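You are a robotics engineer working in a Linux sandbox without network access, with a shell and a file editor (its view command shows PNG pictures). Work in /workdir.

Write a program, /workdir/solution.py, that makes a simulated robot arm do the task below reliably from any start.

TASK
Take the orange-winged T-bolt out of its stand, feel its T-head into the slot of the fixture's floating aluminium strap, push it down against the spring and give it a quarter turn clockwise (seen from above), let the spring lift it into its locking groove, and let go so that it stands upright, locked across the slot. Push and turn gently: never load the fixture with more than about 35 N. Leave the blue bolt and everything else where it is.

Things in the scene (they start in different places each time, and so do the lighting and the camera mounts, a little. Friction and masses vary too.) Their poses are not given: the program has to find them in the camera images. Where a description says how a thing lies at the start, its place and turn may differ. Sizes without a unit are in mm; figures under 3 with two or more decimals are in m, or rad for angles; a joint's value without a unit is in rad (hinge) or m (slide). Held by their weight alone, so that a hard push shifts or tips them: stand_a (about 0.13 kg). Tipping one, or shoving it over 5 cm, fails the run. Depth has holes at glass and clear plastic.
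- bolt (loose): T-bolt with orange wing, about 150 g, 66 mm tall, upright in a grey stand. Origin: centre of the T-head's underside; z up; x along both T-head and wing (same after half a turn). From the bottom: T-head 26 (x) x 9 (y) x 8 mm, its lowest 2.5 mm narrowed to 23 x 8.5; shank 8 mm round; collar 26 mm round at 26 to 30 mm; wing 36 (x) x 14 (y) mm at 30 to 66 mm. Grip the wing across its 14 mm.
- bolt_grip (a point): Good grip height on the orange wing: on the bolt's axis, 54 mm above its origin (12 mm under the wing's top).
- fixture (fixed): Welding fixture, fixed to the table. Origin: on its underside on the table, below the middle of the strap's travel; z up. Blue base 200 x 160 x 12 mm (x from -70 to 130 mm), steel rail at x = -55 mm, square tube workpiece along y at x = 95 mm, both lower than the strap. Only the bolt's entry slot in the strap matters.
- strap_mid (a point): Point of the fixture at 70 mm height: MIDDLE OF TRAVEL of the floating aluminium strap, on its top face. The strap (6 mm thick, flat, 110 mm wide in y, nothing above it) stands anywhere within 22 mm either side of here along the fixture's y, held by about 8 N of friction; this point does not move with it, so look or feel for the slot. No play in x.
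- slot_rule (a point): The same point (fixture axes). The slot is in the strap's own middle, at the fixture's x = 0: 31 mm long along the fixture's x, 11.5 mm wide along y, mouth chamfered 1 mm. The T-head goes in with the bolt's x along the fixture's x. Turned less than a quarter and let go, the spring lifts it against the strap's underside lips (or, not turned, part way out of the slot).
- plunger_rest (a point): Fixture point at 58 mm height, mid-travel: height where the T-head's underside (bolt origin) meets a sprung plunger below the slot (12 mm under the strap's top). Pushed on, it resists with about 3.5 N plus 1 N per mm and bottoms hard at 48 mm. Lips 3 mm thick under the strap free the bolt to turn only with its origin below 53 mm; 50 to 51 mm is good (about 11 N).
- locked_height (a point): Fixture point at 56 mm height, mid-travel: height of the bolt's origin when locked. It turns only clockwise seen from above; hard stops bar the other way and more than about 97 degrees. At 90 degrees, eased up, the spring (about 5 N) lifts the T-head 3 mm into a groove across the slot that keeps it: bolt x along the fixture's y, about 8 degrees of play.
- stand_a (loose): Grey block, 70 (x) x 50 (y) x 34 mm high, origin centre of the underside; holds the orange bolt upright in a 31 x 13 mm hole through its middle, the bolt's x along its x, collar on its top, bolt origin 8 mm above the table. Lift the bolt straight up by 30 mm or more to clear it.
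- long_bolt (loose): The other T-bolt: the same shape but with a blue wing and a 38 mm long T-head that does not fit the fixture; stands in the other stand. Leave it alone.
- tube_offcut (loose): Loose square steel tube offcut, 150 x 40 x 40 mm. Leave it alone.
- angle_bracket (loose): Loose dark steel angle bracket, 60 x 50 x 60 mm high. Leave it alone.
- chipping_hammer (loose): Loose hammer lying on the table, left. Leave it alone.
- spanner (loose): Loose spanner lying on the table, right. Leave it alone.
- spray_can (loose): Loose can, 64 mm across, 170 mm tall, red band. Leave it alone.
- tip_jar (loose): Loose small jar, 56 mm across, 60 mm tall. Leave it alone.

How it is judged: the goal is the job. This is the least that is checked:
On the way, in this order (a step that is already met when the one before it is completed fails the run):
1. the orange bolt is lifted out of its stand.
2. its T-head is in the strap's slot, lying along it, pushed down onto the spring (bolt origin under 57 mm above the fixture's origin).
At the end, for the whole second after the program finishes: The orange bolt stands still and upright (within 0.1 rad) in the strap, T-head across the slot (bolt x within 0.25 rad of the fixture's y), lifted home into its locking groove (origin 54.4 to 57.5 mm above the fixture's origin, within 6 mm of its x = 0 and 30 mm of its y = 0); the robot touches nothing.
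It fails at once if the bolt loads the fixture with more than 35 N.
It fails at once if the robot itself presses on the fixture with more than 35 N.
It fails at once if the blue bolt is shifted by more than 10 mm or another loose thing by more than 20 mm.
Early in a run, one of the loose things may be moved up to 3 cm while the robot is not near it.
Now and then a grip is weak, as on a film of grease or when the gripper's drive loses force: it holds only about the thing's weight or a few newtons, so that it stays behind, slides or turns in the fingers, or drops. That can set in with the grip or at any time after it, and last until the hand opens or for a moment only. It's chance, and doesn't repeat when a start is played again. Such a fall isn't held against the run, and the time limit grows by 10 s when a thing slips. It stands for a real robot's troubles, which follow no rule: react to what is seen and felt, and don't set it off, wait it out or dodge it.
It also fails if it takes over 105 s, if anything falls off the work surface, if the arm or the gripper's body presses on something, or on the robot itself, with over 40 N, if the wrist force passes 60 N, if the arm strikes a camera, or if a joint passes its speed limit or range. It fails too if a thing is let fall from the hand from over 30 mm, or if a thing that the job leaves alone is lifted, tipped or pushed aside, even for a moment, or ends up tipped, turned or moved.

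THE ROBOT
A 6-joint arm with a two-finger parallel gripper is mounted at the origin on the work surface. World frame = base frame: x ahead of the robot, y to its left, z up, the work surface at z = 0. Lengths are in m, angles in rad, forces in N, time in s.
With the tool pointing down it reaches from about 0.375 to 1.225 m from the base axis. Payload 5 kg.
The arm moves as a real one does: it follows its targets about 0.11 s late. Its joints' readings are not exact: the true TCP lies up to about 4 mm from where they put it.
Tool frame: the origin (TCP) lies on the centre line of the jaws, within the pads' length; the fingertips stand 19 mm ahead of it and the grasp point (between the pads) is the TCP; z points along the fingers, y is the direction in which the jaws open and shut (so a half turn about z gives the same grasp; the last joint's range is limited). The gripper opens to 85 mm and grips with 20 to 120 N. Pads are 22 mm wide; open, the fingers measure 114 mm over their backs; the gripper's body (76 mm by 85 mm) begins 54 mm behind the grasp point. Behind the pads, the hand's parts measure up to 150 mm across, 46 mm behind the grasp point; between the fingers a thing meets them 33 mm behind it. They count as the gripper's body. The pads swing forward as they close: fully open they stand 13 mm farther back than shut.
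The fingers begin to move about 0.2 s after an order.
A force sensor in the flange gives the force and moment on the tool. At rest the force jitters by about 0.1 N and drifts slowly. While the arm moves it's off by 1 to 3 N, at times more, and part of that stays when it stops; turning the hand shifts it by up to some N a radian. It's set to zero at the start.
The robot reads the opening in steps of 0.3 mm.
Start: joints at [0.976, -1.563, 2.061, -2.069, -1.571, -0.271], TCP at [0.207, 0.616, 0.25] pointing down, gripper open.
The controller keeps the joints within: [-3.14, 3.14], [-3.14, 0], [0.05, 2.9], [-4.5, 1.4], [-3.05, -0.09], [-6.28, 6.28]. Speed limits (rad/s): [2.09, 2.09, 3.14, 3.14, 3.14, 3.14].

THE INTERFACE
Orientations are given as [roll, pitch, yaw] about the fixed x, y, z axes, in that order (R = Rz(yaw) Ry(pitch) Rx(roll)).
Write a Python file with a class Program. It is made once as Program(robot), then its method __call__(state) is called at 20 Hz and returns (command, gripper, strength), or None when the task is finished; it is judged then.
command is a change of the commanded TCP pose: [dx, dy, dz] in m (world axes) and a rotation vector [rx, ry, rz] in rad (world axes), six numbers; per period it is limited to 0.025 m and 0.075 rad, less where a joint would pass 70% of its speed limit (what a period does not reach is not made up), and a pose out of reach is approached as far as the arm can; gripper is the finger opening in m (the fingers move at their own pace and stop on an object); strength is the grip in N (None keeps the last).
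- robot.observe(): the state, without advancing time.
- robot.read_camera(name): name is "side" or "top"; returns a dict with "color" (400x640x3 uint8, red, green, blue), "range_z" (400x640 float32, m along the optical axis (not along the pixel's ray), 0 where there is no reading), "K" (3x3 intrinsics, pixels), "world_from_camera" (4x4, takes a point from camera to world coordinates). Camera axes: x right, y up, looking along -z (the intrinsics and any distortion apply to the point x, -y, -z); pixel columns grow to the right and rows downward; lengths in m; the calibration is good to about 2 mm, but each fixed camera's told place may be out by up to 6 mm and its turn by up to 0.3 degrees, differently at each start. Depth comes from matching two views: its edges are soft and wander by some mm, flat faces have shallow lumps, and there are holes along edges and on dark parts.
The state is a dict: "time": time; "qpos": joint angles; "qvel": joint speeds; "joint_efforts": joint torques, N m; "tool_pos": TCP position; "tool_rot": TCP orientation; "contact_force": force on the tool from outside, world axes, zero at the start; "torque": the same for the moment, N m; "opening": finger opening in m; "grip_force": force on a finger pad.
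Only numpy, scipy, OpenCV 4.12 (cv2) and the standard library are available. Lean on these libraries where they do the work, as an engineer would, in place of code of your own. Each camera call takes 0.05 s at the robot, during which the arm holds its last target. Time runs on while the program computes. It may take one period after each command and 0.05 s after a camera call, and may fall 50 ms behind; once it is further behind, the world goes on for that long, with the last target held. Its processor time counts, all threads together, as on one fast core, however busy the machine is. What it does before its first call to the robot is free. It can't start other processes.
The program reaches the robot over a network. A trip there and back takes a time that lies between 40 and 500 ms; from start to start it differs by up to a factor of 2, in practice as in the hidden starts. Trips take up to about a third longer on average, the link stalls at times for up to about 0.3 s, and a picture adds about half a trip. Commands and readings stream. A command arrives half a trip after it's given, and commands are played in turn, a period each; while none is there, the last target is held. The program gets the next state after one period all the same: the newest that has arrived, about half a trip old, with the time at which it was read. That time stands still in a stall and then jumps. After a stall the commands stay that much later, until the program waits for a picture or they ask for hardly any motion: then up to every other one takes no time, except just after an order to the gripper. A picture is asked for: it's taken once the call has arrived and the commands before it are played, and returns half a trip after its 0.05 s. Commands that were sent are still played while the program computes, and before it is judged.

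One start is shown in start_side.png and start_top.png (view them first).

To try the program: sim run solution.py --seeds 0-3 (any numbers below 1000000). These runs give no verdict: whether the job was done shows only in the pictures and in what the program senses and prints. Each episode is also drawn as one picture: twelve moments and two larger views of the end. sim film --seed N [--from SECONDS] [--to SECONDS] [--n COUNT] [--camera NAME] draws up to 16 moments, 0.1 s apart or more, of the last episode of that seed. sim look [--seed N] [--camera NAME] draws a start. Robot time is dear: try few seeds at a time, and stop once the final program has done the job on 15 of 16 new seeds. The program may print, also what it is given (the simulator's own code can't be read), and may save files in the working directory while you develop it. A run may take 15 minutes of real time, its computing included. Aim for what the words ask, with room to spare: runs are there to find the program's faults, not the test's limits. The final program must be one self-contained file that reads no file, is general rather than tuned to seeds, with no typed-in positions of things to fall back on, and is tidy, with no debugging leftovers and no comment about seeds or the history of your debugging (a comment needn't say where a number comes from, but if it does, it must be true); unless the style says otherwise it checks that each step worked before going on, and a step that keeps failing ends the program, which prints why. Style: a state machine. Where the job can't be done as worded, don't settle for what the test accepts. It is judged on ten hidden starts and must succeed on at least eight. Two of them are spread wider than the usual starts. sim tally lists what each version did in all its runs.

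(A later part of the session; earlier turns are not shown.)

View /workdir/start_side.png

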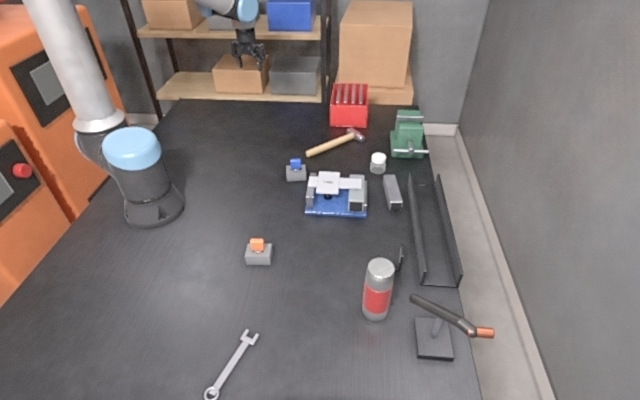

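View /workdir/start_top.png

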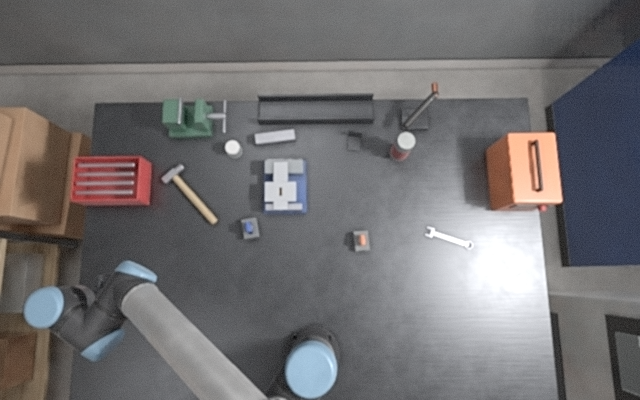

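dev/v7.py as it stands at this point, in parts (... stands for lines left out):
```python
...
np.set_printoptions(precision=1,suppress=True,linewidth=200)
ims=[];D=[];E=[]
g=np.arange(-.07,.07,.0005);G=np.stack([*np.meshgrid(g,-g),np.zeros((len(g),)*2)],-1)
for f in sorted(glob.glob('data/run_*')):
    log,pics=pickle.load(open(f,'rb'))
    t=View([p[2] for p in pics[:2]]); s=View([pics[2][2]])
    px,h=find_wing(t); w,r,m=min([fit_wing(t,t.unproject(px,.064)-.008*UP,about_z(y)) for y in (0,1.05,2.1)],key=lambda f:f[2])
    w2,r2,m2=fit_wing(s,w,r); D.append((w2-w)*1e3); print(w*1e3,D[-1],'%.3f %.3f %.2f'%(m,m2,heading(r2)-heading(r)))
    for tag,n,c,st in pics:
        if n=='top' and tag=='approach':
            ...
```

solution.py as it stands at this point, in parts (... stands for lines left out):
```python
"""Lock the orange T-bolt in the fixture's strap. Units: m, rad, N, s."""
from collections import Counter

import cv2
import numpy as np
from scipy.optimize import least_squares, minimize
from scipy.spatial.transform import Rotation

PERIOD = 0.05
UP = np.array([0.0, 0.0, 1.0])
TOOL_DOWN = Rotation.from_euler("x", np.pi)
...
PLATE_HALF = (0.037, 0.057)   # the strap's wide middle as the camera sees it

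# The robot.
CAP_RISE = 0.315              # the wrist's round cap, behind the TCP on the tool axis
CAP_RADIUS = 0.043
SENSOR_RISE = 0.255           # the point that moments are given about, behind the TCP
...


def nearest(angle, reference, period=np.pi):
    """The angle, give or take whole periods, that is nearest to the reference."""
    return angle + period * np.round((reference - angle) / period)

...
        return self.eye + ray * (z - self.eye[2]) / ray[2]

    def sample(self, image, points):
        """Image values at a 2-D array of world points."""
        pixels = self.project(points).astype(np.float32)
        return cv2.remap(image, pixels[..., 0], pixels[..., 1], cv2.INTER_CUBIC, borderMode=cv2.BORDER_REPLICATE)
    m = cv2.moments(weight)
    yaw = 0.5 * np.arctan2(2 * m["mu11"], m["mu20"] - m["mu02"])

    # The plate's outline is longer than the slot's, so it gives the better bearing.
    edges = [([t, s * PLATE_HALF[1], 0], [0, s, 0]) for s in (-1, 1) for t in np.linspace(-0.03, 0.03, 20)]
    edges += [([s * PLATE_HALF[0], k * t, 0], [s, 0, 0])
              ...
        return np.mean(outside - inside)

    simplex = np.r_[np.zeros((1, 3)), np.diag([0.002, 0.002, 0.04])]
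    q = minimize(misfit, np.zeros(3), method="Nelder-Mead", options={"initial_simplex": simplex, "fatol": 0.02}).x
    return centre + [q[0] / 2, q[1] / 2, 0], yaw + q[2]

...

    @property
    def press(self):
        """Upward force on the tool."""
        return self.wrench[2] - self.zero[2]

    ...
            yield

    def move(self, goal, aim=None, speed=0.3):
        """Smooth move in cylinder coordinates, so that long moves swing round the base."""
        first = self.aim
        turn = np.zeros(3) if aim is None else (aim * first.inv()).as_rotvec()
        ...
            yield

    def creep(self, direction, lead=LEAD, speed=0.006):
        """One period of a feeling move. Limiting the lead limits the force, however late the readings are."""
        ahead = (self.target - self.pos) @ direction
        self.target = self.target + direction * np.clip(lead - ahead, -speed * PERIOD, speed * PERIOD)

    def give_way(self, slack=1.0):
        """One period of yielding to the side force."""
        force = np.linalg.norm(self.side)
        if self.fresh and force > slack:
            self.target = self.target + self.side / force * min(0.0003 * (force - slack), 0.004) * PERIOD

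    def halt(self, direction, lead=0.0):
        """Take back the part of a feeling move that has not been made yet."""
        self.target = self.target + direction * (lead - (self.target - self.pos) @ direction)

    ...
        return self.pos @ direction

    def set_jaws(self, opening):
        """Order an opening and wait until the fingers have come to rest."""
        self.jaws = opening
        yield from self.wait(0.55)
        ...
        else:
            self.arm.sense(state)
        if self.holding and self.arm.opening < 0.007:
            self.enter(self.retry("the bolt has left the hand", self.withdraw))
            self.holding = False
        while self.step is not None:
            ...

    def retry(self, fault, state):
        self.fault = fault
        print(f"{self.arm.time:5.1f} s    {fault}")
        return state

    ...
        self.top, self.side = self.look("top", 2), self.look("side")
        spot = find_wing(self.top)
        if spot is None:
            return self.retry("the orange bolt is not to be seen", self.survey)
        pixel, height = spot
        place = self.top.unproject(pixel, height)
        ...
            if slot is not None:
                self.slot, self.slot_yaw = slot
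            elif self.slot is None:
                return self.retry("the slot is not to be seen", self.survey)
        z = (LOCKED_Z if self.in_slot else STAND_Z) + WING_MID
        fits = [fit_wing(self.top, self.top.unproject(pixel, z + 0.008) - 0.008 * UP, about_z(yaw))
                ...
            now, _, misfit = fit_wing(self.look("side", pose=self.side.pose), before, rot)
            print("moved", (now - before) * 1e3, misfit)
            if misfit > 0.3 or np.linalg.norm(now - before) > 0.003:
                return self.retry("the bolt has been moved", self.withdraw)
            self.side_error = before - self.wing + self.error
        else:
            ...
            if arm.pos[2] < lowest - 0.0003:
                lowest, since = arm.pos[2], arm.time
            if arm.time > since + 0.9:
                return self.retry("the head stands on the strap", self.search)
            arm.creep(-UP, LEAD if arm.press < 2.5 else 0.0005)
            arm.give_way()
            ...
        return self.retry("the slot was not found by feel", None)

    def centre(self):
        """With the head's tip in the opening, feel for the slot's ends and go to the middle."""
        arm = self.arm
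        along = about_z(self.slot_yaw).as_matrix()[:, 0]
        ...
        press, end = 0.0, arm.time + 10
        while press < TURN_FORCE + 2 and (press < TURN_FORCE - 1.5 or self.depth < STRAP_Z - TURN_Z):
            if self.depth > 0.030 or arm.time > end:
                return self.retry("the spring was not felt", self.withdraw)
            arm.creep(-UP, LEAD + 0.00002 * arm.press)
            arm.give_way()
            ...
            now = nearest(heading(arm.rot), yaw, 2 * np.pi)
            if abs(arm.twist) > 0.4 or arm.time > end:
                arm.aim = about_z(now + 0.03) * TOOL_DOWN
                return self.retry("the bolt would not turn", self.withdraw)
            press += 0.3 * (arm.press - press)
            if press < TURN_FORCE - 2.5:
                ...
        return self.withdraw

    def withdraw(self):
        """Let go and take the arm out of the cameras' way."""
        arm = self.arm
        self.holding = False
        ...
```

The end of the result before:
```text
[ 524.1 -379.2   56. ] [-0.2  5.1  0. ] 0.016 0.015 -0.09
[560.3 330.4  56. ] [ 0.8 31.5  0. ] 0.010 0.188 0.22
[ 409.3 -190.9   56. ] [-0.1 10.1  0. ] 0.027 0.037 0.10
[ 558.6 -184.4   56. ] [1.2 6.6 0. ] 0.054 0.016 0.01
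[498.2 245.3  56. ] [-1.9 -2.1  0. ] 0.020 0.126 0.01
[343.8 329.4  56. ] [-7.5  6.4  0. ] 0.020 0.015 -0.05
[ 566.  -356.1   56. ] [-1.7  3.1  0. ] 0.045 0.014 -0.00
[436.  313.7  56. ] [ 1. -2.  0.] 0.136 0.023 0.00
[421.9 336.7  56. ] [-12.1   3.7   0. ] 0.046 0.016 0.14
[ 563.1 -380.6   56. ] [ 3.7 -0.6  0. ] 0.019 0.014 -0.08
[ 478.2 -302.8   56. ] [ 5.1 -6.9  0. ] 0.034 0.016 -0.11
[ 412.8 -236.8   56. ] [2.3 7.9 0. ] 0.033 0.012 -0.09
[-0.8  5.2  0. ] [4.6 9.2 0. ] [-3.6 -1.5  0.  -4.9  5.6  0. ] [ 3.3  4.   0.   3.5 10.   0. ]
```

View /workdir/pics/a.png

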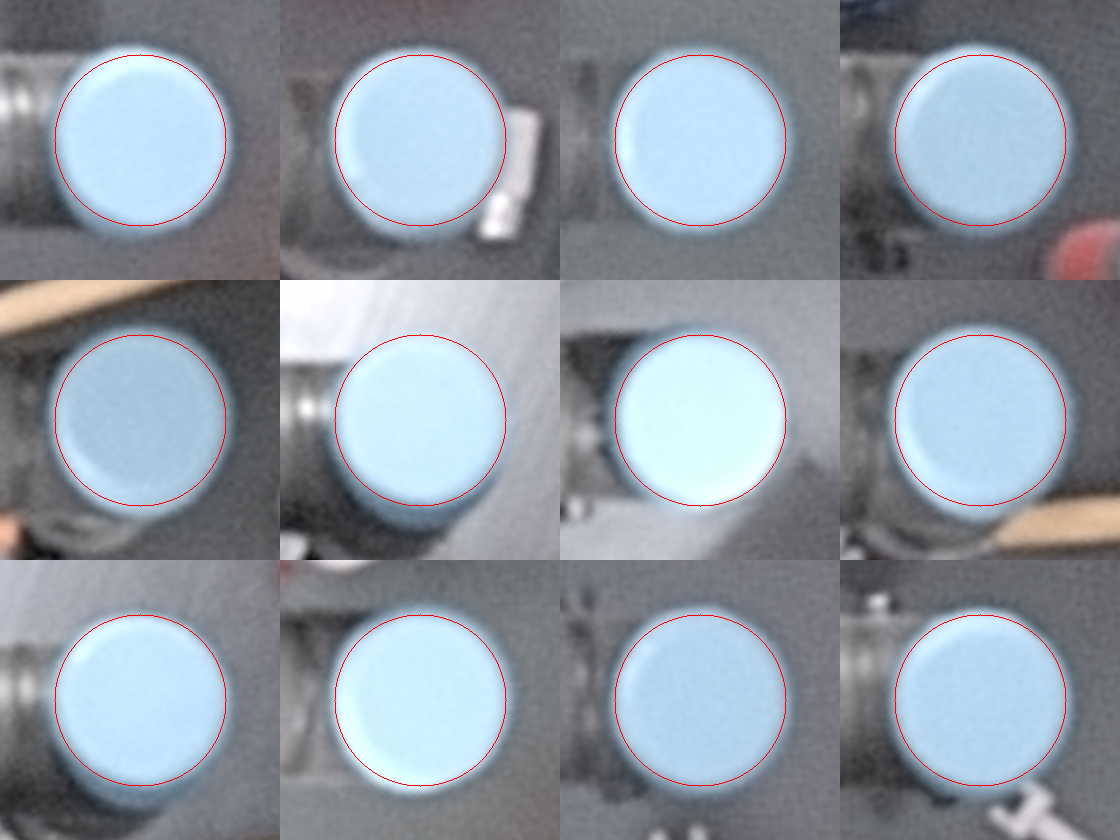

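```bash
cd /workdir; cp solution.py dev/sol_v1.py; cat > solution.py <<'E'
"""Lock the orange T-bolt in the fixture's strap. Units: m, rad, N, s.

The usual way through the states is
    survey, approach, grasp, lift, carry, insert, (search, insert,) push, turn, seat, withdraw, survey.
Cameras bring the head to within a few mm of the slot; the rest is done by feel. After a fault the
robot withdraws and surveys again, and goes on from wherever it finds the bolt. A bolt that lies flat
is laid in a clear place (fetch, lay_out), taken with a leaning hand and stood in the slot (stand_up,
carry, insert, push, set_down), where it can be gripped from above again.
"""
from collections import Counter, namedtuple

import cv2
import numpy as np
from scipy.optimize import least_squares, minimize
from scipy.spatial.transform import Rotation

PERIOD = 0.05
UP = np.array([0.0, 0.0, 1.0])

# The bolt, in its own frame.
WING_HALF = np.array([0.018, 0.007, 0.018])
WING_MID = 0.048
GRIP_AT = 0.054
FLAT_SLOPE = 0.165            # lying flat it rests on the collar and the wing's end, head up
FLAT_RISE = 0.010             # and then the wing's middle is this high

# Heights of the bolt's origin above the table.
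STAND_Z = 0.008
STRAP_Z = 0.070
PLUNGER_Z = 0.058
LOCKED_Z = 0.056
TURN_Z = 0.0505

# The fixture.
PLATE_HALF = (0.037, 0.057)   # the strap's wide middle, as the camera sees it
TURN_FORCE = 11.0

# The robot.
CAP_RISE = 0.319              # the wrist's round cap, behind the TCP on the tool's axis
CAP_RADIUS = 0.046
SENSOR_RISE = 0.255           # the point that moments are given about, behind the TCP
FINGERTIP = 0.019
PAD_HALF = 0.011
STRENGTH = 60.0
TRAVEL_Z = 0.25
LEAN = 0.95                   # of the hand, to take a lying bolt that is to be stood up
LEAD = 0.0014                 # how far the target may run ahead of the hand while feeling


def about_z(angle):
    return Rotation.from_rotvec(angle * UP)


def level(bearing):
    """Level unit vector."""
    return np.array([np.cos(bearing), np.sin(bearing), 0.0])


def nearest(angle, reference, period=np.pi):
    """The angle, give or take whole periods, that is nearest to the reference."""
    return angle + period * np.round((reference - angle) / period)


def at_height(point, z):
    return np.array([point[0], point[1], z])


def hand(yaw, tilt):
    """Tool orientation: pointing down with its x at the yaw, then tilted about the jaws' axis towards that x."""
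    return Rotation.from_euler("ZXY", [yaw, np.pi, tilt])


def lying(bearing):
    """Orientation of a bolt that lies flat with its wing towards the bearing."""
    return Rotation.from_euler("ZYZ", [bearing, np.pi / 2 + FLAT_SLOPE, np.pi / 2])


# ---------------------------------------------------------------------------------------- seeing

Bolt = namedtuple("Bolt", "middle yaw flat misfit")   # middle: of the wing; yaw: for about_z() or lying()


def disc(size):
    return cv2.getStructuringElement(cv2.MORPH_ELLIPSE, (size, size))


class View:
    """The mean of some frames of one camera. Without a pose, the told one is levelled on the table."""

    def __init__(self, frames, pose=None):
        self.focal = np.diag(frames[0]["K"])[:2]
        self.principal = frames[0]["K"][:2, 2]
        self.color = np.mean([f["color"] for f in frames], axis=0, dtype=np.float32)
        self.grey = self.color.mean(2)
        self.orange = self.color[..., 0] - self.color[..., 2]
        depth = np.array([f["range_z"] for f in frames])
        count = (depth > 0).sum(0)
        depth = np.where(count > 0, depth.sum(0) / np.maximum(count, 1), np.nan)
        local = self.rays(np.stack(np.indices(depth.shape)[::-1], -1)) * depth[..., None]
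        self.pose = self.levelled(frames[0]["world_from_camera"], local) if pose is None else pose
        self.eye = self.pose[:3, 3]
        self.points = local @ self.pose[:3, :3].T + self.eye

    @staticmethod
    def levelled(pose, local):
        p = local[::3, ::3].reshape(-1, 3) @ pose[:3, :3].T + pose[:3, 3]
        p = p[(abs(p[:, 2]) < 0.025) & (p[:, 0] > 0) & (np.hypot(p[:, 0], p[:, 1]) < 0.9)]
        rows = np.c_[p[:, :2] - pose[:2, 3], np.ones(len(p))]
        slope_x, slope_y, rise = least_squares(lambda c: rows @ c - p[:, 2], np.zeros(3), lambda c: rows,
                                               loss="cauchy", f_scale=0.004).x
        pose = pose.copy()
        pose[:3, :3] = Rotation.from_rotvec([-slope_y, slope_x, 0]).as_matrix() @ pose[:3, :3]
        pose[2, 3] -= rise
        return pose

    def rays(self, pixels):
        xy = (pixels - self.principal) / self.focal
        return np.stack([xy[..., 0], -xy[..., 1], -np.ones(xy.shape[:-1])], -1)

    def project(self, points):
        q = (points - self.eye) @ self.pose[:3, :3] * [1, -1, -1]
        return q[..., :2] / q[..., 2:] * self.focal + self.principal

    def unproject(self, pixel, z):
        ray = self.pose[:3, :3] @ self.rays(np.asarray(pixel, float))
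        return self.eye + ray * (z - self.eye[2]) / ray[2]

    def sample(self, image, points):
        """Image values at a 2-D array of world points."""
        pixels = self.project(points).astype(np.float32)
        return cv2.remap(image, pixels[..., 0], pixels[..., 1], cv2.INTER_CUBIC, borderMode=cv2.BORDER_REPLICATE)


def dark_mark(view, centre):
    """Centre and bearing of the slot's dark mouth, from a guess at its centre."""
    span = np.linspace(-0.024, 0.024, 49)
    grid = np.stack([*np.meshgrid(span, span), np.zeros((49, 49))], -1)
    for _ in range(3):
        patch = view.sample(view.grey, centre + grid)
        weight = np.median(patch) - patch
        weight = np.maximum(weight - 0.3 * weight.max(), 1e-9)
        centre = centre + np.average(grid, axis=(0, 1), weights=weight)
    m = cv2.moments(weight)
    return centre, 0.5 * np.arctan2(2 * m["mu11"], m["mu20"] - m["mu02"])


def find_slot(view):
    """Centre and bearing of the slot: a dark mark in a wide face at the strap's height, over a blue base."""
    z = view.points[..., 2]
    face = cv2.morphologyEx((abs(z - STRAP_Z + 0.004) < 0.018).astype(np.uint8), cv2.MORPH_CLOSE, disc(5))
    base = ((view.orange < -20) & (abs(z - 0.012) < 0.02)).astype(np.float32)
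    inner = (cv2.erode(face, disc(15)) > 0) & (cv2.blur(base, (61, 61)) > 0.01)
    dark = cv2.GaussianBlur(cv2.morphologyEx(view.grey, cv2.MORPH_BLACKHAT, disc(7)), (0, 0), 1.5)
    _, contrast, _, pixel = cv2.minMaxLoc(dark * inner)
    if contrast < 15:
        return None
    centre, yaw = dark_mark(view, view.unproject(pixel, STRAP_Z))

    # The plate's outline is longer than the slot's, so it gives the better bearing.
    edges = [([t, s * PLATE_HALF[1], 0], [0, s, 0]) for s in (-1, 1) for t in np.linspace(-0.03, 0.03, 20)]
    edges += [([s * PLATE_HALF[0], k * t, 0], [s, 0, 0])
              for s in (-1, 1) for k in (-1, 1) for t in np.linspace(0.031, 0.05, 7)]
    spot, outward = np.moveaxis(np.array(edges), 1, 0)
    probes = np.array([spot - 0.002 * outward, spot + 0.002 * outward])

    def misfit(q):
        points = probes @ about_z(yaw + q[2]).as_matrix().T + centre + [q[0], q[1], 0]
        inside, outside = view.sample(view.grey, points)
        return np.mean(outside - inside)

    simplex = np.r_[np.zeros((1, 3)), np.diag([0.002, 0.002, 0.04])]
    q = minimize(misfit, np.zeros(3), method="Nelder-Mead", options={"initial_simplex": simplex, "fatol": 0.02}).x
    return centre + [q[0] / 2, q[1] / 2, 0], yaw + q[2]


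def cap_offset(view, tcp):
    """Where the top camera sees the wrist's cap, less where the joints put it; None if it is not clear."""
    centre = tcp + CAP_RISE * UP
    away = centre - view.eye
    # On the side towards the camera the cap's skirt blurs its rim.
    spokes = np.array([level(np.arctan2(away[1], away[0]) + a) for a in np.linspace(-1.9, 1.9, 60)])
    rows = spokes[:, :2]
    shift = np.zeros(3)
    for reach in (0.015, 0.006, 0.003):
        steps = np.arange(-reach, reach, 0.0002)
        strip = view.sample(view.color, centre + shift + spokes[:, None] * (CAP_RADIUS + steps[:, None]))
        rim = steps[np.linalg.norm(np.gradient(cv2.blur(strip, (9, 1)), axis=1), axis=2).argmax(1)]
        fit = least_squares(lambda c: rows @ c - rim, np.zeros(2), lambda c: rows, loss="cauchy", f_scale=0.001)
        shift[:2] += fit.x
    return shift if np.mean(abs(fit.fun) < 0.0015) > 0.6 else None


def wing_skin():
    """Points on the wing's faces, about its middle, and their normals times their areas."""
    points, patches = [], []
    for axis in range(3):
        ticks = [((np.arange(n) + 0.5) * 2 / n - 1) * half for n, half in zip((8, 4, 8), WING_HALF)]
        for sign in (-1, 1):
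            ticks[axis] = [sign * WING_HALF[axis]]
            face = np.stack(np.meshgrid(*ticks), -1).reshape(-1, 3)
            area = 4 * WING_HALF.prod() / WING_HALF[axis] / len(face)
            points.append(face)
            patches.append(np.tile(sign * area * np.eye(3)[axis], (len(face), 1)))
    return np.concatenate(points), np.concatenate(patches)


class WingMatch:
    """Compares the orange that a view shows near a place with a blurred drawing of the wing."""
    SKIN, PATCHES = wing_skin()
    BLUR = 1.3
    HALF = 16

    def __init__(self, view, near):
        self.view = view
        limit = np.array(view.grey.shape[::-1]) - self.HALF - 1
        col, row = np.clip(np.round(view.project(near)), self.HALF, limit).astype(int)
        span = np.arange(-self.HALF, self.HALF + 1)
        self.cols, self.rows = col + span, row + span
        window = np.ix_(self.rows, self.cols)
        close = cv2.dilate((np.linalg.norm(view.points[window] - near, axis=2) < 0.045).astype(np.uint8), disc(3))
        seen = (np.maximum(view.orange[window] - np.median(view.orange[window]), 0) * close).ravel()
        self.seen = seen / max(np.linalg.norm(seen), 100)

    def residual(self, middle, rot, shown=None):
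        points, patches = rot.apply(self.SKIN) + middle, rot.apply(self.PATCHES)
        sight = self.view.eye - points
        light = 0.6 + 0.4 * np.maximum(patches[:, 2], 0) / np.linalg.norm(patches, axis=1)
        weight = np.maximum((patches * sight).sum(1), 0) * light
        if shown:
            weight = weight * shown(points, sight)
        u, v = self.view.project(points).T
        across = np.exp(-0.5 * ((self.cols - u[:, None]) / self.BLUR) ** 2)
        down = np.exp(-0.5 * ((self.rows - v[:, None]) / self.BLUR) ** 2)
        drawn = ((down.T * weight) @ across).ravel()
        return drawn / (np.linalg.norm(drawn) + 1e-12) - self.seen


def fit_wing(view, middle, yaw, flat=False):
    """Shift and turn the wing, at its height, until it matches the view. The misfit runs from 0 to 1."""
    match = WingMatch(view, middle)
    turned = lying if flat else about_z
    fit = least_squares(lambda q: match.residual(middle + [q[0], q[1], 0], turned(yaw + q[2])), np.zeros(3),
                        x_scale=[0.003, 0.003, 0.2], max_nfev=12)
    return Bolt(middle + [fit.x[0], fit.x[1], 0], yaw + fit.x[2], flat, fit.cost)


def find_orange(view):
    """Pixel and height of the wing: the strongest orange patch of about its size, low and within reach."""
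    orange = view.orange - np.median(view.orange)
    count, labels, stats, _ = cv2.connectedComponentsWithStats((orange > 30).astype(np.uint8))
    found, most = None, 0
    for k in range(1, count):
        if not 25 < stats[k, cv2.CC_STAT_AREA] < 280:
            continue
        patch = np.nonzero(labels == k)
        weight, points = orange[patch], view.points[patch]
        core = (weight > 0.7 * weight.max()) & np.isfinite(points[:, 2])
        if not core.any():
            continue
        red, green, blue = view.color[patch][core].mean(0)
        x, y, z = np.median(points[core], 0)
        hue = (green - blue) / max(red - blue, 1)
        if 0.15 < hue < 0.55 and -0.01 < z < 0.15 and np.hypot(x, y) < 0.95 and weight.sum() > most:
            found, most = (np.average(np.c_[patch[::-1]], 0, weight), z), weight.sum()
    return found


def fit_standing(view, pixel, z):
    """The bolt upright, with its origin at height z."""
    middle = view.unproject(pixel, z + WING_MID + 0.008) - 0.008 * UP
    return min((fit_wing(view, middle, yaw) for yaw in (0.0, 1.05, 2.1)), key=lambda bolt: bolt.misfit)


def fit_lying(view, pixel, z):
    """The bolt lying flat, with the wing's face at height z. The bright, raised head tells which way."""
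    middle = view.unproject(pixel, z) - 0.005 * UP
    steel = np.array([[x, 0.004, 0.004] for x in np.linspace(-0.01, 0.01, 7)]
                     + [[0, 0.004, h] for h in np.linspace(0.008, 0.022, 5)]) - [0, 0, WING_MID]
    height = np.nan_to_num(view.points[..., 2]).astype(np.float32)

    def likeness(yaw):
        points = (lying(yaw).apply(steel) + middle)[None]
        beside = np.concatenate([points + side * 0.024 * level(yaw + np.pi / 2) for side in (-1, 1)])
        bright = view.sample(view.grey, points).mean() - view.sample(view.grey, beside).mean(1).max()
        raised = view.sample(height, points).mean() - view.sample(height, beside).mean(1).min()
        return bright / 10 + min(raised, 0.008) * 1000 - max(raised - 0.02, 0) * 1000

    yaw = max(np.arange(0, 2 * np.pi, 0.04), key=likeness)
    return fit_wing(view, middle, yaw, flat=True)._replace(yaw=yaw)


def slide_in_hand(view, tcp, rot):
    """Roughly how far the wing hangs below its place between the pads; None if it cannot be made out."""
    middle = tcp - (GRIP_AT - WING_MID) * UP
    match = WingMatch(view, middle - 0.008 * UP)

    def past_finger(points, sight):
        p, ray = rot.apply(points - tcp, inverse=True), rot.apply(sight, inverse=True)
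        shown = np.ones(len(p))
        for face in (WING_HALF[1], WING_HALF[1] + 0.008):
            hit = p + ray * ((face - p[:, 1] * np.sign(ray[:, 1])) / abs(ray[:, 1]))[:, None]
            outside = np.maximum(abs(hit[:, 0]) - PAD_HALF, hit[:, 2] - FINGERTIP)
            shown = np.minimum(shown, np.clip(0.5 + outside / 0.0045, 0, 1))
        return shown

    def residual(q):
        return match.residual(middle + rot.apply([q[0], 0, q[1]]) + [q[2], 0, 0], rot, past_finger)

    fits = [least_squares(residual, [0, start, 0], x_scale=0.003, max_nfev=12) for start in (0.0, 0.015)]
    fit = min(fits, key=lambda f: f.cost)
    print("inhand", fit.x * 1e3, fit.cost)
    return fit.x[1] if fit.cost < 0.3 else None


class Clutter:
    """What stands on the table, as upright columns, leaving out the bolt."""

    def __init__(self, view, bolt):
        p = view.points
        raised = cv2.medianBlur(np.nan_to_num(p[..., 2]).astype(np.float32), 5) > 0.012
        thin = cv2.morphologyEx(view.grey, cv2.MORPH_TOPHAT, disc(9)) > 45
        p = p[(raised | thin) & (p[..., 2] < 0.2) & (p[..., 0] > 0.1) & (np.hypot(p[..., 0], p[..., 1]) < 1.0)]
        own = bolt.middle - 0.015 * level(bolt.yaw) * bolt.flat
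        self.tops = p[np.linalg.norm(p - own, axis=1) > 0.045][::5]

    def gap(self, points):
        """Least distance from any of the points to a column."""
        offset = np.atleast_2d(points)[:, None] - self.tops
        offset[..., 2] = np.maximum(offset[..., 2], 0)
        return np.sqrt((offset ** 2).sum(2).min())

    def hand_gap(self, tcp, rot):
        """Least distance from the axis of the hand's body and the wrist to a column."""
        return self.gap(tcp - np.outer(np.linspace(0.05, 0.3, 6), rot.apply(UP)))


# ---------------------------------------------------------------------------------------- moving and feeling

class Arm:
    """The commanded pose, and motions made of it. Motions are generators that yield once a period."""

    def __init__(self, state):
        self.time = -1.0
        self.sense(state)
        self.target, self.yaw, self.tilt = self.pos.copy(), state["tool_rot"][2], 0.0
        self.sent = self.pos.copy(), self.rot
        self.jaws = self.opening
        self.zero = np.zeros(6)
        self.tip = GRIP_AT * UP       # the held bolt's origin in the tool frame

    def sense(self, state):
        self.fresh = state["time"] > self.time
        self.time = state["time"]
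        self.pos = np.array(state["tool_pos"])
        self.rot = Rotation.from_euler("xyz", state["tool_rot"])
        self.wrench = np.r_[state["contact_force"], state["torque"]]
        self.opening = state["opening"]
        self.grip = state["grip_force"]

    def order(self):
        aim = self.aim
        step = np.r_[self.target - self.sent[0], (aim * self.sent[1].inv()).as_rotvec()]
        self.sent = self.target.copy(), aim
        return step, self.jaws, STRENGTH

    @property
    def aim(self):
        return hand(self.yaw, self.tilt)

    @property
    def yaw_felt(self):
        return self.yaw + (self.rot * self.aim.inv()).as_rotvec()[2]

    @property
    def press(self):
        """Upward force on the tool."""
        return self.wrench[2] - self.zero[2]

    @property
    def side(self):
        """Level force on the bolt's head, worked out from the moment, which drifts less than the force."""
        lever = self.rot.apply(self.tip + SENSOR_RISE * UP)
        moment = self.wrench[3:] - self.zero[3:]
        return np.array([moment[1] + lever[0] * self.press, lever[1] * self.press - moment[0], 0]) / lever[2]

    @property
    def twist(self):
        return self.wrench[5] - self.zero[5]

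    def wait(self, seconds):
        """Hold still. Returns the mean wrench."""
        end, readings = self.time + seconds, []
        while self.time < end:
            yield
            readings.append(self.wrench)
        return np.mean(readings, 0)

    def settle(self, within=0.0005):
        end = self.time + 1.0
        while self.time < end and (np.linalg.norm(self.target - self.pos) > within
                                   or (self.aim * self.rot.inv()).magnitude() > 0.01):
            yield

    def tare(self):
        yield from self.settle()
        self.zero = yield from self.wait(0.25)

    def move(self, goal, yaw=None, tilt=None, speed=0.3):
        """Smooth move in cylinder coordinates, so that long moves swing round the base."""
        a = np.array([np.hypot(*self.target[:2]), np.arctan2(*self.target[1::-1]), self.target[2], self.yaw, self.tilt])
        b = np.array([np.hypot(*goal[:2]), np.arctan2(*goal[1::-1]), goal[2],
                      self.yaw if yaw is None else yaw, self.tilt if tilt is None else tilt])
        length = np.linalg.norm((b - a)[:3] * [1, max(a[0], b[0]), 1])
        swing, turn = abs(b[1] - a[1]), np.linalg.norm((b - a)[3:])
        seconds = max(length / speed, 2 * np.sqrt(length), swing / 0.8, turn / 0.9, (swing + turn) / 1.3, 0.1)
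        for t in np.linspace(0, 1, int(np.ceil(seconds / PERIOD)) + 1)[1:]:
            radius, bearing, z, self.yaw, self.tilt = a + t * t * (3 - 2 * t) * (b - a)
            self.target = radius * level(bearing) + z * UP
            yield

    def creep(self, direction, lead=LEAD):
        """One period of a feeling move. Limiting the lead limits the force, however late the readings are."""
        ahead = (self.target - self.pos) @ direction
        self.target = self.target + direction * np.clip(lead - ahead, -0.0006, 0.0003)

    def halt(self, direction, lead=0.0):
        """Take back the part of a feeling move that has not been made yet."""
        self.target = self.target + direction * (lead - (self.target - self.pos) @ direction)

    def give_way(self, slack=1.0):
        """One period of yielding to the side force."""
        side = self.side
        force = np.linalg.norm(side)
        if self.fresh and force > slack:
            self.target = self.target + side / force * min(0.00035 * (force - slack), 0.004) * PERIOD

    def feel_down(self, floor):
        """Creep down to a touch, or else to the floor's height. Returns whether it touched."""
        while self.press < 3.0 and self.pos[2] > floor:
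            self.creep(-UP)
            yield
        self.halt(-UP)
        return self.press >= 3.0

    def feel_wall(self, direction, reach, until=lambda: False):
        """Creep sideways up to a wall. Returns how far along the direction it is, or None."""
        limit, end = self.pos @ direction + reach, self.time + 1.5 + reach / 0.002
        while self.side @ direction > -3.0 and self.pos @ direction < limit and self.time < end and not until():
            self.creep(direction)
            yield
        self.halt(direction)
        return self.pos @ direction if self.side @ direction <= -3.0 else None

    def set_jaws(self, opening, yielding=False):
        """Order an opening and wait until the fingers have come to rest."""
        self.jaws = opening
        last, since = self.opening, self.time + 0.4
        while self.time < since + 0.2:
            if abs(self.opening - last) > 0.0005:
                last, since = self.opening, self.time
            if yielding:
                self.give_way(2.0)
            yield

    def holds(self, width):
        return abs(self.opening - width) < 0.004 and self.grip > 0.3 * STRENGTH


# ---------------------------------------------------------------------------------------- the job

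class Program:
    """The state machine. Each state is a generator method that returns the next state, or None to finish."""
    MAX_ENTRIES = 8
    JAWS_NARROW = 0.040           # to pass over the wing's thickness
    JAWS_WIDE = 0.056             # to pass over its length
    SEARCH_PATH = [(0, 7), (0, -7), (6, -7), (6, 8), (-6, 8), (-6, -13), (0, -13), (0, 13),
                   (12, 13), (12, -10), (-12, -10), (-12, 10)]   # mm along and across the slot

    def __init__(self, robot):
        self.robot = robot
        self.arm = self.home = self.step = None
        self.entries = Counter()
        self.fault = None
        self.top = self.side = self.clutter = None
        self.slot = self.slot_yaw = None    # places are kept as the top camera sees them
        self.error = np.zeros(3)            # the top camera's place for a thing, less the robot's
        self.side_error = np.zeros(3)       # the side camera's place for the slot, less the top camera's
        self.bolt = None
        self.in_slot = False                # where the last survey found the bolt
        self.holding = False
        self.seated = False
        self.plunger_level = None           # TCP height at which a well-held bolt meets the plunger
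        self.blocked_level = None           # TCP height at which the head last stood on the strap
        self.spring = 0.0                   # the spring's force at the end of the turn

    def __call__(self, state):
        if self.arm is None:
            self.arm = Arm(state)
            self.home = self.arm.pos.copy(), self.arm.yaw
            self.enter(self.survey)
        else:
            self.arm.sense(state)
        if self.holding and self.arm.opening < WING_HALF[1]:
            self.enter(self.after("the bolt has left the hand", self.withdraw))
        while self.step is not None:
            try:
                next(self.step)
                return self.arm.order()
            except StopIteration as finished:
                self.enter(finished.value)
        return None

    def enter(self, state):
        self.step = None
        if state is None:
            return
        name = state.__name__
        self.entries[name] += 1
        if self.entries[name] > self.MAX_ENTRIES:
            print(f"Giving up after {self.MAX_ENTRIES} tries of '{name}': {self.fault}.")
            return
        print(f"{self.arm.time:5.1f} s  {name}")
        self.step = state()

    def after(self, fault, state):
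        """Note a fault and pass on the state that deals with it."""
        self.fault = fault
        print(f"{self.arm.time:5.1f} s    {fault}" if state else f"Giving up: {fault}.")
        return state

    def look(self, name, frames=1, pose=None):
        view = View([self.robot.read_camera(name) for _ in range(frames)], pose)
        self.arm.sense(self.robot.observe())
        return view

    def calibrate(self):
        """Match the top camera to the robot where the hand, pointing down, now is."""
        yield from self.arm.settle()
        error = cap_offset(self.look("top", pose=self.top.pose), self.arm.pos)
        print("cap", error)
        if error is not None:
            self.error = error

    def carry_height(self, goal):
        """TCP height for carrying the bolt: low, unless something tall stands near the way."""
        low = STRAP_Z + GRIP_AT + 0.035
        way = np.linspace(at_height(self.arm.target, low), at_height(goal, low), 12)
        tall = self.clutter.tops[self.clutter.tops[:, 2] > 0.1]
        near = np.linalg.norm(way[:, None, :2] - tall[:, :2], axis=2).min(0) < 0.14
        return TRAVEL_Z if near.sum() > 2 else low

    # ---- finding and taking the bolt

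    def survey(self):
        """With the arm out of the way, find the slot and the bolt, and see what is left to do."""
        yield from self.arm.settle()
        self.top, self.side = self.look("top", 2), self.look("side")
        seen = find_orange(self.top)
        if seen is None:
            return self.after("the orange bolt is not to be seen", self.survey)
        pixel, z = seen
        from_slot = np.inf if self.slot is None else np.linalg.norm((self.top.unproject(pixel, z) - self.slot)[:2])
        if from_slot > 0.09:
            slot = find_slot(self.top)
            if slot is not None:
                self.slot, self.slot_yaw = slot
                self.side_error = dark_mark(self.side, self.slot)[0] - self.slot
            elif self.slot is None:
                return self.after("the slot is not to be seen", self.survey)

        # The narrow top of a standing wing reads some mm low in depth.
        origin = z + 0.011 - WING_MID - WING_HALF[2]
        self.in_slot = from_slot < 0.025 and z > 0.097
        if self.in_slot:
            origin = PLUNGER_Z
        elif self.bolt is None or abs(origin - STAND_Z) < 0.014:
            origin = STAND_Z
        fits = [fit_standing(self.top, pixel, origin)] if z > 0.04 else []
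        if self.bolt is not None and not self.in_slot:
            fits.append(fit_lying(self.top, pixel, z))
        self.bolt = min(fits, key=lambda bolt: bolt.misfit, default=None)
        print("slot", self.slot * 1e3, self.slot_yaw, self.side_error * 1e3, z, fits)
        if self.bolt is None or self.bolt.misfit > 0.3:
            return self.after("it is not clear how the bolt lies", self.survey)
        self.clutter = Clutter(self.top, self.bolt)
        if self.in_slot and self.seated:
            if abs(nearest(self.bolt.yaw - self.slot_yaw - np.pi / 2, 0)) < 0.2:
                print("The bolt stands locked across the slot.")
                return None
            self.after("the bolt is not across the slot", self.approach)
        self.seated = False
        return self.fetch if self.bolt.flat else self.approach

    def approach(self):
        """Hover over the standing bolt and make sure that it has not been moved since the survey."""
        arm, bolt = self.arm, self.bolt
        arm.jaws = self.JAWS_NARROW
        yaw = nearest(bolt.yaw, self.slot_yaw - (0.7 if self.in_slot else 0.0))
        yield from arm.move(at_height(bolt.middle - self.error, TRAVEL_Z), yaw)
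        yield from arm.move(bolt.middle - self.error + 0.085 * UP)
        yield from self.calibrate()
        before = fit_wing(self.side, bolt.middle + self.side_error, bolt.yaw)
        now = fit_wing(self.look("side", pose=self.side.pose), before.middle, before.yaw)
        print("moved", (now.middle - before.middle) * 1e3, before.misfit, now.misfit)
        if before.misfit < 0.3 and (now.misfit > before.misfit + 0.2 or np.linalg.norm(now.middle - before.middle) > 0.004):
            return self.after("the bolt has been moved", self.withdraw)
        return self.grasp

    def grasp(self):
        """Grip the wing across its thickness, from above."""
        arm = self.arm
        grip = self.bolt.middle - self.error + (GRIP_AT - WING_MID) * UP
        yield from arm.move(grip + 0.05 * UP)
        yield from arm.move(grip, speed=0.06)
        arm.tip = GRIP_AT * UP
        yield from arm.tare()
        yield from arm.set_jaws(0.0, yielding=self.in_slot)
        if not arm.holds(2 * WING_HALF[1]):
            return self.after("the fingers do not hold the wing", self.withdraw)
        self.holding = True
        self.plunger_level = PLUNGER_Z + GRIP_AT
        return self.push if self.in_slot else self.lift

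    def lift(self):
        """Draw the bolt straight up."""
        arm = self.arm
        height = max(self.carry_height(self.slot), arm.target[2] + 0.04)
        yield from arm.move(at_height(arm.target, height), speed=0.12)
        yield from arm.settle(0.02)
        return self.carry

    def carry(self):
        """Bring the head over the slot, leaving room for any slide that the bolt has made in the hand."""
        arm = self.arm
        yaw = nearest(self.slot_yaw, arm.yaw)
        yield from arm.move(at_height(self.slot - self.error, arm.target[2]), yaw, speed=0.25)
        yield from arm.move(at_height(arm.target, STRAP_Z + GRIP_AT + 0.035))
        yield from self.calibrate()
        slide = slide_in_hand(self.look("side", pose=self.side.pose), arm.pos + self.error + self.side_error, arm.rot)
        room = 0.030 if slide is None else min(0.008 + max(slide, 0), 0.035)
        yield from arm.move(self.slot - self.error + (GRIP_AT + room) * UP, speed=0.05)
        yield from arm.tare()
        self.blocked_level = None
        return self.insert

    # ---- feeling the head in, and locking it

    def insert(self):
        """Lower the head until it bears on something that gives like the spring, or is held up."""
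        arm = self.arm
        light = lowest = arm.pos[2]
        since = arm.time
        while light - arm.pos[2] < 0.0025 or arm.pos[2] > self.plunger_level + 0.025:
            if arm.press < 3.0 or np.linalg.norm(arm.side) > 4.0:
                light = arm.pos[2]
            if arm.pos[2] < lowest - 0.0003:
                lowest, since = arm.pos[2], arm.time
            if arm.pos[2] < self.plunger_level - 0.016:
                return self.after("the spring was not felt", self.withdraw)
            if arm.time > since + 0.9:
                above, self.blocked_level = self.blocked_level, arm.pos[2]
                if above is not None and above - arm.pos[2] > 0.001:
                    return self.after("the head is caught at an end of the slot", self.centre)
                return self.after("the head stands on the strap", self.search)
            arm.creep(-UP, LEAD if arm.press < 7.0 else 0.0007)
            arm.give_way()
            yield
        return self.push if arm.tilt == 0 else self.set_down

    def search(self):
        """Slide the head over the strap, in lanes across the slot, until the strap no longer bears it."""
        arm = self.arm
        arm.halt(-UP, 0.0003)
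        yield from arm.wait(0.4)
        start = arm.target.copy()
        for along, across in self.SEARCH_PATH:
            goal = start + about_z(self.slot_yaw).apply([along, across, 0]) / 1000
            direction = (goal - arm.target) / np.linalg.norm(goal - arm.target)
            while (goal - arm.target) @ direction > 0:
                if arm.press < 1.5:
                    arm.halt(direction, 0.0008)
                    return self.insert
                if -arm.side @ direction > 3 + 0.5 * arm.press:
                    arm.halt(direction, -0.0008)
                    return self.centre
                arm.creep(direction, 0.0016)
                yield
        yield from arm.move(start + 0.02 * UP)
        return self.after("the slot cannot be felt", None)

    def centre(self):
        """With the head's tip in the opening, feel for the slot's ends and go to the middle."""
        arm = self.arm
        along = level(self.slot_yaw)
        arm.halt(-UP, -0.0003)
        yield from arm.wait(0.3)
        middle = arm.target @ along
        ahead = yield from arm.feel_wall(along, 0.011)
        if ahead is not None:
            behind = yield from arm.feel_wall(-along, 0.011)
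            if behind is not None:
                middle = (ahead - behind) / 2
        yield from arm.move(arm.target + along * (middle - arm.target @ along))
        yield from arm.settle()
        self.blocked_level = None
        return self.insert

    def push(self):
        """Press the bolt down on the spring until its head is under the lips."""
        arm = self.arm
        turn_level = self.plunger_level - (PLUNGER_Z - TURN_Z)
        press, end = 0.0, arm.time + 8
        while press < TURN_FORCE + 1 and (press < TURN_FORCE - 1.5 or arm.pos[2] > turn_level or self.in_slot):
            if arm.pos[2] < turn_level - 0.012 or arm.time > end:
                return self.after("the spring could not be pressed", self.withdraw)
            arm.creep(-UP)
            arm.give_way()
            yield
            press += 0.5 * (arm.press - press)
        arm.halt(-UP, 0.0005)
        yield from arm.wait(0.4)
        print("push", arm.pos[2] - turn_level, arm.press, arm.side)
        if not self.in_slot and abs(arm.pos[2] - turn_level) > 0.004:
            return self.after("the bolt has slid in the hand", self.set_down)
        return self.turn

    def turn(self):
        """Turn clockwise until the head is across the slot, keeping it down and yielding sideways."""
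        arm = self.arm
        first = arm.yaw
        goal = nearest(self.slot_yaw - np.pi / 2, first - 0.8)
        press, end = arm.press, arm.time + 15
        while arm.yaw_felt > goal + 0.005:
            now = arm.yaw_felt
            if abs(arm.twist) > 0.4 or arm.time > end:
                arm.yaw = now + 0.02
                return self.after("the bolt would not turn", self.set_down)
            press += 0.3 * (arm.press - press)
            if press < TURN_FORCE - 2.5:
                if arm.pos[2] < self.plunger_level - 0.02:
                    return self.after("the spring was lost", self.withdraw)
                arm.creep(-UP, 0.001)
            else:
                # Slowly where the lips or the end stop could bar the way, and while a side force lasts.
                lead = 0.05 if now > first - 0.16 or now < goal + 0.15 else 0.18
                lead *= np.clip((8 - np.linalg.norm(arm.side)) / 5, 0, 1)
                arm.yaw = max(goal, arm.yaw - 0.55 * PERIOD, min(arm.yaw, now - lead))
            arm.give_way(2.0)
            yield
        self.spring = press
        print("turn", arm.pos[2], press, arm.side, arm.twist)
        return self.seat

    def seat(self):
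        """Ease up until the strap takes the spring, and check that the head has risen into the groove."""
        arm = self.arm
        along, low = level(self.slot_yaw), arm.pos[2]
        # The spring loses 1 N for each mm that it rises.
        needed = TURN_Z - LOCKED_Z + 0.001 * (TURN_FORCE - self.spring)
        for _ in range(2):
            end = arm.time + 5
            while arm.press > 1.5 and arm.time < end:
                arm.creep(UP, 0.0008 - 0.00005 * arm.press)
                arm.give_way(2.0)
                yield
            arm.halt(UP)
            print("seat", arm.pos[2] - low, -needed, arm.press, arm.side, arm.twist)
            if arm.pos[2] - low + needed > -0.0015:
                self.seated = True
                return self.withdraw
            # Either it bears on the lips beside the groove, or it is home and has slid in the hand.
            yield from arm.wait(0.3)
            walls = []
            for direction, reach in ((along, 0.005), (-along, 0.008)):
                walls.append((yield from arm.feel_wall(direction, reach, until=lambda: arm.press > 4.5)))
            if None not in walls and arm.press < 4.5:
                yield from arm.move(arm.target + along * ((walls[0] - walls[1]) / 2 - arm.target @ along))
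                self.seated = True
                return self.withdraw
        return self.after("the head did not rise into its groove", self.withdraw)

    def set_down(self):
        """Take the load off the spring, so that the bolt stands in the slot to be gripped afresh."""
        arm = self.arm
        end = arm.time + 5
        while arm.press > 2.0 and arm.time < end:
            arm.creep(UP, 0.001)
            arm.give_way()
            yield
        arm.halt(UP)
        return self.withdraw

    def withdraw(self):
        """Let go and take the arm out of the cameras' way."""
        arm = self.arm
        self.holding = False
        yield from arm.set_jaws(self.JAWS_NARROW if arm.opening < 0.025 else self.JAWS_WIDE)
        yield from arm.move(at_height(arm.target, TRAVEL_Z), speed=0.2)
        yield from arm.move(*self.home, tilt=0.0)
        return self.survey

    # ---- a bolt that has fallen

    def take_lying(self, middle, room):
        """Grip a lying wing across its length, with the fingertips just off what it lies on.

        Returns the wing's middle, at the height that the touch gave, or None if the grip failed.
        """
        arm = self.arm
        corner = arm.aim.apply([-PAD_HALF * np.sign(arm.tilt), 0, FINGERTIP])   # the pads' lowest edge
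        swing = np.cos(arm.tilt) * np.array([0.0055, 0.0025])   # how far it is drawn up when open and when closed
        grip = middle - FLAT_RISE * UP - corner
        yield from arm.move(grip + room * UP, speed=0.1)
        yield from arm.tare()
        touched = yield from arm.feel_down(grip[2] - 0.014)
        support = arm.pos[2] + corner[2] + swing[0] if touched else middle[2] - FLAT_RISE
        print("take", touched, support, middle)
        if support > middle[2] + 0.002:
            return None
        yield from arm.move(at_height(arm.target, support + 0.0015 - corner[2] - swing[1]))
        yield from arm.settle()
        yield from arm.set_jaws(0.0)
        self.holding = arm.holds(2 * WING_HALF[0])
        return at_height(middle, support + FLAT_RISE) if self.holding else None

    def fetch(self):
        """Pick the lying bolt up from above."""
        arm, bolt = self.arm, self.bolt
        arm.jaws = self.JAWS_WIDE
        yaw = nearest(bolt.yaw, np.arctan2(bolt.middle[1], bolt.middle[0]))
        yield from arm.move(at_height(bolt.middle - self.error, TRAVEL_Z), yaw)
        yield from arm.move(bolt.middle - self.error + 0.11 * UP)
        yield from self.calibrate()
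        knuckles = bolt.middle + 0.06 * UP + np.outer(np.linspace(-0.06, 0.06, 5), level(yaw + np.pi / 2))
        room = 0.008 if self.clutter.gap(knuckles) > 0.03 else 0.035
        yield from arm.move(at_height(bolt.middle - self.error, arm.target[2]))
        if (yield from self.take_lying(bolt.middle - self.error, room)) is None:
            return self.after("the lying bolt could not be gripped", self.withdraw)
        return self.lay_out

    def lay_out(self):
        """Lay the bolt where there is room for the leaning hand, its wing away from the base."""
        arm, bolt = self.arm, self.bolt

        def merit(choice):
            spot, yaw = choice
            room = min(self.clutter.gap(spot - 0.01 * level(yaw)), self.clutter.hand_gap(spot, hand(yaw, -LEAN)))
            return (10 * min(room, 0.11) - np.linalg.norm(spot - bolt.middle) / 4
                    - abs(nearest(yaw - bolt.yaw, 0, 2 * np.pi)) / 40)

        spot, yaw = max(((radius * level(bearing) + 0.02 * UP, bearing + turn)
                         for radius in (0.42, 0.48, 0.54) for bearing in np.arange(-0.9, 1.0, 0.15)
                         for turn in (-1.3, -0.65, 0, 0.65, 1.3)), key=merit)
        print("lay", spot, yaw, merit((spot, yaw)))
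        turn = nearest(yaw - bolt.yaw, 0, 2 * np.pi)
        height = self.carry_height(spot) - 0.03
        yield from arm.move(at_height(arm.target, max(height, arm.target[2] + 0.04)), speed=0.15)
        yield from arm.move(at_height(spot, arm.target[2]), arm.yaw + turn, speed=0.25)
        yield from arm.move(at_height(spot, FINGERTIP + 0.012), speed=0.15)
        yield from arm.tare()
        if not (yield from arm.feel_down(FINGERTIP - 0.012)):
            return self.after("the table was not felt", self.withdraw)
        self.holding = False
        yield from arm.set_jaws(self.JAWS_WIDE)
        self.bolt = bolt._replace(middle=at_height(spot, FLAT_RISE) + self.error, yaw=yaw)
        return self.stand_up

    def stand_up(self):
        """Grip it with the hand leaning over the wing's end, then lean the other way until it hangs upright."""
        arm, bolt = self.arm, self.bolt
        sense = np.sign(np.cos(arm.yaw - bolt.yaw))       # whether the tool's x points to the wing's end
        middle = bolt.middle - self.error - 0.003 * level(bolt.yaw)
        yield from arm.move(arm.target + 0.025 * UP)
        yield from arm.move(arm.target + 0.009 * level(bolt.yaw), tilt=-sense * LEAN)
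        middle = yield from self.take_lying(middle, 0.006)
        if middle is None:
            return self.after("the lying bolt could not be gripped", self.withdraw)
        origin = middle + lying(bolt.yaw).apply([0, 0, 0.003 - WING_MID])
        arm.tip = arm.aim.apply(origin - arm.target, inverse=True)

        tilt = sense * (np.pi / 2 + FLAT_SLOPE - LEAN)
        slot = self.slot - self.error
        # The jaws span the wing's length, so they must lie along the slot; the hand leans to the freer side.
        yaws = [nearest(self.slot_yaw + side * np.pi / 2, arm.yaw / 2, 2 * np.pi) for side in (-1, 1)]
        yaw = max(yaws, key=lambda y: min(self.clutter.hand_gap(slot + 0.04 * UP, hand(y, tilt)), 0.12)
                  - 0.003 * abs(y - arm.yaw))
        tcp = slot - hand(yaw, tilt).apply(arm.tip)
        print("standup", arm.tip, yaw, arm.yaw, tilt)
        yield from arm.move(at_height(arm.target, self.carry_height(slot)), speed=0.15)
        yield from arm.move(arm.target, tilt=0.0)
        yield from arm.move(at_height(tcp, arm.target[2]), yaw, speed=0.25)
        yield from arm.move(arm.target, tilt=tilt)
        yield from arm.move(tcp + 0.012 * UP, speed=0.08)
        yield from arm.tare()
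        self.plunger_level = tcp[2] - (STRAP_Z - PLUNGER_Z)
        self.blocked_level = None
        return self.insert
E
cat > dev/v8.py <<'E'
import sys,pickle,glob,time; sys.path.insert(0,'/workdir')
from solution import *
np.set_printoptions(precision=1,suppress=True,linewidth=200)
E=[]
for f in sorted(glob.glob('data/run_*')):
    log,pics=pickle.load(open(f,'rb'))
    t=View([p[2] for p in pics[:2]]); s=View([pics[2][2]])
    slot,sy=find_slot(t); se=dark_mark(s,slot)[0]-slot
    px,h=find_orange(t); b=fit_standing(t,px,STAND_Z); b2=fit_wing(s,b.middle+se,b.yaw)
    print(f,'z %.1f'%(h*1e3),b.middle*1e3,'side slot',se*1e3,'wing',(b2.middle-b.middle)*1e3,'%.3f %.3f %.2f'%(b.misfit,b2.misfit,b2.yaw-b.yaw))
    for tag,n,c,st in pics:
        if n=='top' and tag in('approach','carry'):
            e=cap_offset(View([c],t.pose),st['tool_pos']);print('    cap',tag,None if e is None else e*1e3)
            if e is not None and tag=='approach':E.append(e*1e3)
        if n=='side' and tag=='approach':
            b3=fit_wing(View([c],s.pose),b2.middle,b2.yaw);print('    moved',(b3.middle-b2.middle)*1e3,'%.3f'%b3.misfit)
        if n=='side' and tag=='carry':
            slide_in_hand(View([c],s.pose),st['tool_pos']+e+se,Rotation.from_euler('xyz',st['tool_rot']))
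    A=[p[2] for p in pics if p[0]=='after' and p[1]=='top'] or [p[2] for p in pics[3:] if p[0]=='survey' and p[1]=='top']
    t2=View(A[:2]);px,h=find_orange(t2);t0=time.time();l=fit_lying(t2,px,h);t0=time.time()-t0;u=fit_standing(t2,px,PLUNGER_Z if h>.09 else STAND_Z)
    print('    after z %.1f lying %.3f %.2f (wing only %.2f) standing %.3f'%(h*1e3,l.misfit,l.yaw,fit_wing(t2,l.middle,l.yaw,True).yaw,u.misfit),l.middle*1e3,about_z(-sy).apply(u.middle-slot)*1e3,'%.2f'%nearest(u.yaw-sy,.7),'%.2f'%t0,len(Clutter(t2,l).tops))
print(np.mean(E,0),np.std(E,0))
E
python3 dev/v8.py
```

```text
data/run_253033.pkl z 62.2 [ 523.6 -378.5   56. ] side slot [1.7 3.3 0. ] wing [0.3 2.1 0. ] 0.016 0.025 -0.17
    cap approach [-6.3  1.7  0. ]
    moved [0.2 0.4 0. ] 0.022
    after z 16.3 lying 0.043 1.76 (wing only 1.70) standing 0.110 [ 456.9 -181.1   11.3] [  14.8 -137.7  -14. ] 1.18 0.04 2823
data/run_263821.pkl z 61.1 [559.7 329.8  56. ] side slot [0.4 6.  0. ] wing [1.3 2.2 0. ] 0.011 0.130 -0.10
    cap approach None
    moved [1.2 4.7 0. ] 0.056
    after z 13.0 lying 0.020 4.36 (wing only 4.35) standing 0.134 [546.6 114.3   8. ] [ 91.8 206.1 -14. ] 0.09 0.02 2947
data/run_264519.pkl z 66.4 [ 409.1 -190.7   56. ] side slot [0.1 6.3 0. ] wing [1.  5.8 0. ] 0.029 0.045 0.15
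    cap approach [-6.   1.2  0. ]
    moved [ 0.5 -1.7  0. ] 0.034
    after z 13.4 lying 0.016 4.96 (wing only 4.97) standing 0.121 [305.1 -73.3   8.4] [-246.3 -230.8  -14. ] -0.57 0.02 2807
data/run_265990.pkl z 60.6 [ 558.1 -184.2   56. ] side slot [1.6 6.2 0. ] wing [1.9 1.2 0. ] 0.051 0.034 -0.16
    cap approach [-3.3  0.9  0. ]
    moved [0.5 1.4 0. ] 0.028
    cap carry [-2.7 -0.6  0. ]
inhand [-229.9   73.   203.8] 0.10722873914983158
    after z 109.1 lying 0.061 4.80 (wing only 5.05) standing 0.014 [599.5 -15.6 104.1] [ 0.8  2.  36. ] 1.57 0.03 2744
data/run_268142.pkl z 64.6 [497.9 244.8  56. ] side slot [-0.1 -4.7  0. ] wing [ -1.4 -11.    0. ] 0.022 0.046 -0.37
    cap approach [-2.8 -7.2  0. ]
    moved [-0.2 -0.3  0. ] 0.043
    cap carry [-7.9 -5.9  0. ]
inhand [ 1889.3   441.  -1905.1] 0.19425598069422553
    after z 113.8 lying 0.081 0.28 (wing only -0.13) standing 0.020 [537.  -31.  108.8] [-2.9 -0.5 36. ] 0.05 0.03 2727
data/run_272010.pkl z 63.9 [343.7 328.8  56. ] side slot [-0.8  2.4  0. ] wing [-2.2 -9.   0. ] 0.021 0.064 -0.25
    cap approach [-6.2 -4.   0. ]
    moved [ 1.7 -4.3  0. ] 0.085
    cap carry [-7.  -0.1  0. ]
inhand [-2513.2   454.4  2425.4] 0.13175323229238162
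    after z 109.6 lying 0.046 4.96 (wing only 5.32) standing 0.017 [627.3 -28.  104.6] [-1.1  1.1 36. ] 1.60 0.02 2684
data/run_276483.pkl z 61.0 [ 565.4 -355.4   56. ] side slot [-2.3  3.4  0. ] wing [-0.6  0.3  0. ] 0.042 0.020 -0.00
    cap approach [-8.8  3.1  0. ]
    moved [-0.4 -0.7  0. ] 0.019
    after z 62.3 lying 0.067 6.12 (wing only 6.30) standing 0.045 [ 564.6 -358.6   57.3] [  85.9 -305.3  -14. ] -0.28 0.04 2759
data/run_279523.pkl z 63.3 [435.8 313.2  56. ] side slot [ 2.8 -3.2  0. ] wing [ 3.1 -8.7  0. ] 0.025 0.024 -0.09
    cap approach [-8.8 -3.7  0. ]
    moved [ 0.7 -1.7  0. ] 0.029
    after z 11.9 lying 0.041 4.36 (wing only 4.40) standing 0.134 [467.2  71.1   6.9] [-24.3 121.3 -14. ] 2.13 0.04 2714
data/run_282910.pkl z 65.1 [421.7 336.1  56. ] side slot [-6.9  1.6  0. ] wing [-11.4  -8.9   0. ] 0.046 0.056 0.32
    cap approach [0.8 1.9 0. ]
    moved [2.4 2.2 0. ] 0.047
    after z 12.3 lying 0.021 0.08 (wing only 0.04) standing 0.107 [573.5 164.6   7.3] [ 25.3 237.5 -14. ] -0.62 0.03 2765
data/run_284861.pkl z 59.4 [ 562.6 -380.1   56. ] side slot [ 2.3 -6.2  0. ] wing [ 4.6 -5.3  0. ] 0.020 0.036 -0.03
    cap approach [-10.7   0.7   0. ]
    moved [ 0.8 -0.7  0. ] 0.045
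    cap carry [-7.8 -4.3  0. ]
inhand [-876.5  264.2  771.9] 0.23432950025132931
    after z 111.1 lying 0.067 2.44 (wing only 2.95) standing 0.021 [547.1  72.2 106.1] [ 2.3  2.2 36. ] 1.54 0.03 2678
data/run_292251.pkl z 61.9 [ 477.9 -302.4   56. ] side slot [ 5.3 -6.5  0. ] wing [  6.9 -11.1   0. ] 0.035 0.024 -0.08
    cap approach [-7.3  8.7  0. ]
    moved [-0.4  1.5  0. ] 0.015
    after z 14.8 lying 0.015 6.16 (wing only 6.20) standing 0.096 [ 559.7 -260.     9.8] [  29.5 -190.1  -14. ] 0.87 0.03 2794
data/run_294895.pkl z 64.5 [ 412.7 -236.5   56. ] side slot [4.3 4.6 0. ] wing [4.2 3.  0. ] 0.034 0.026 -0.10
    cap approach [-2.7  6.9  0. ]
    moved [ 2.6 -2.1  0. ] 0.043
    cap carry [-5.1  2.7  0. ]
inhand [ 2190.2   161.4 -2209.5] 0.12385032072771573
    after z 112.2 lying 0.063 4.88 (wing only 5.27) standing 0.018 [563.9 -90.7 107.2] [-0.1  1.8 36. ] 1.53 0.03 2716
[-5.7  0.9  0. ] [3.2 4.4 0. ]
```

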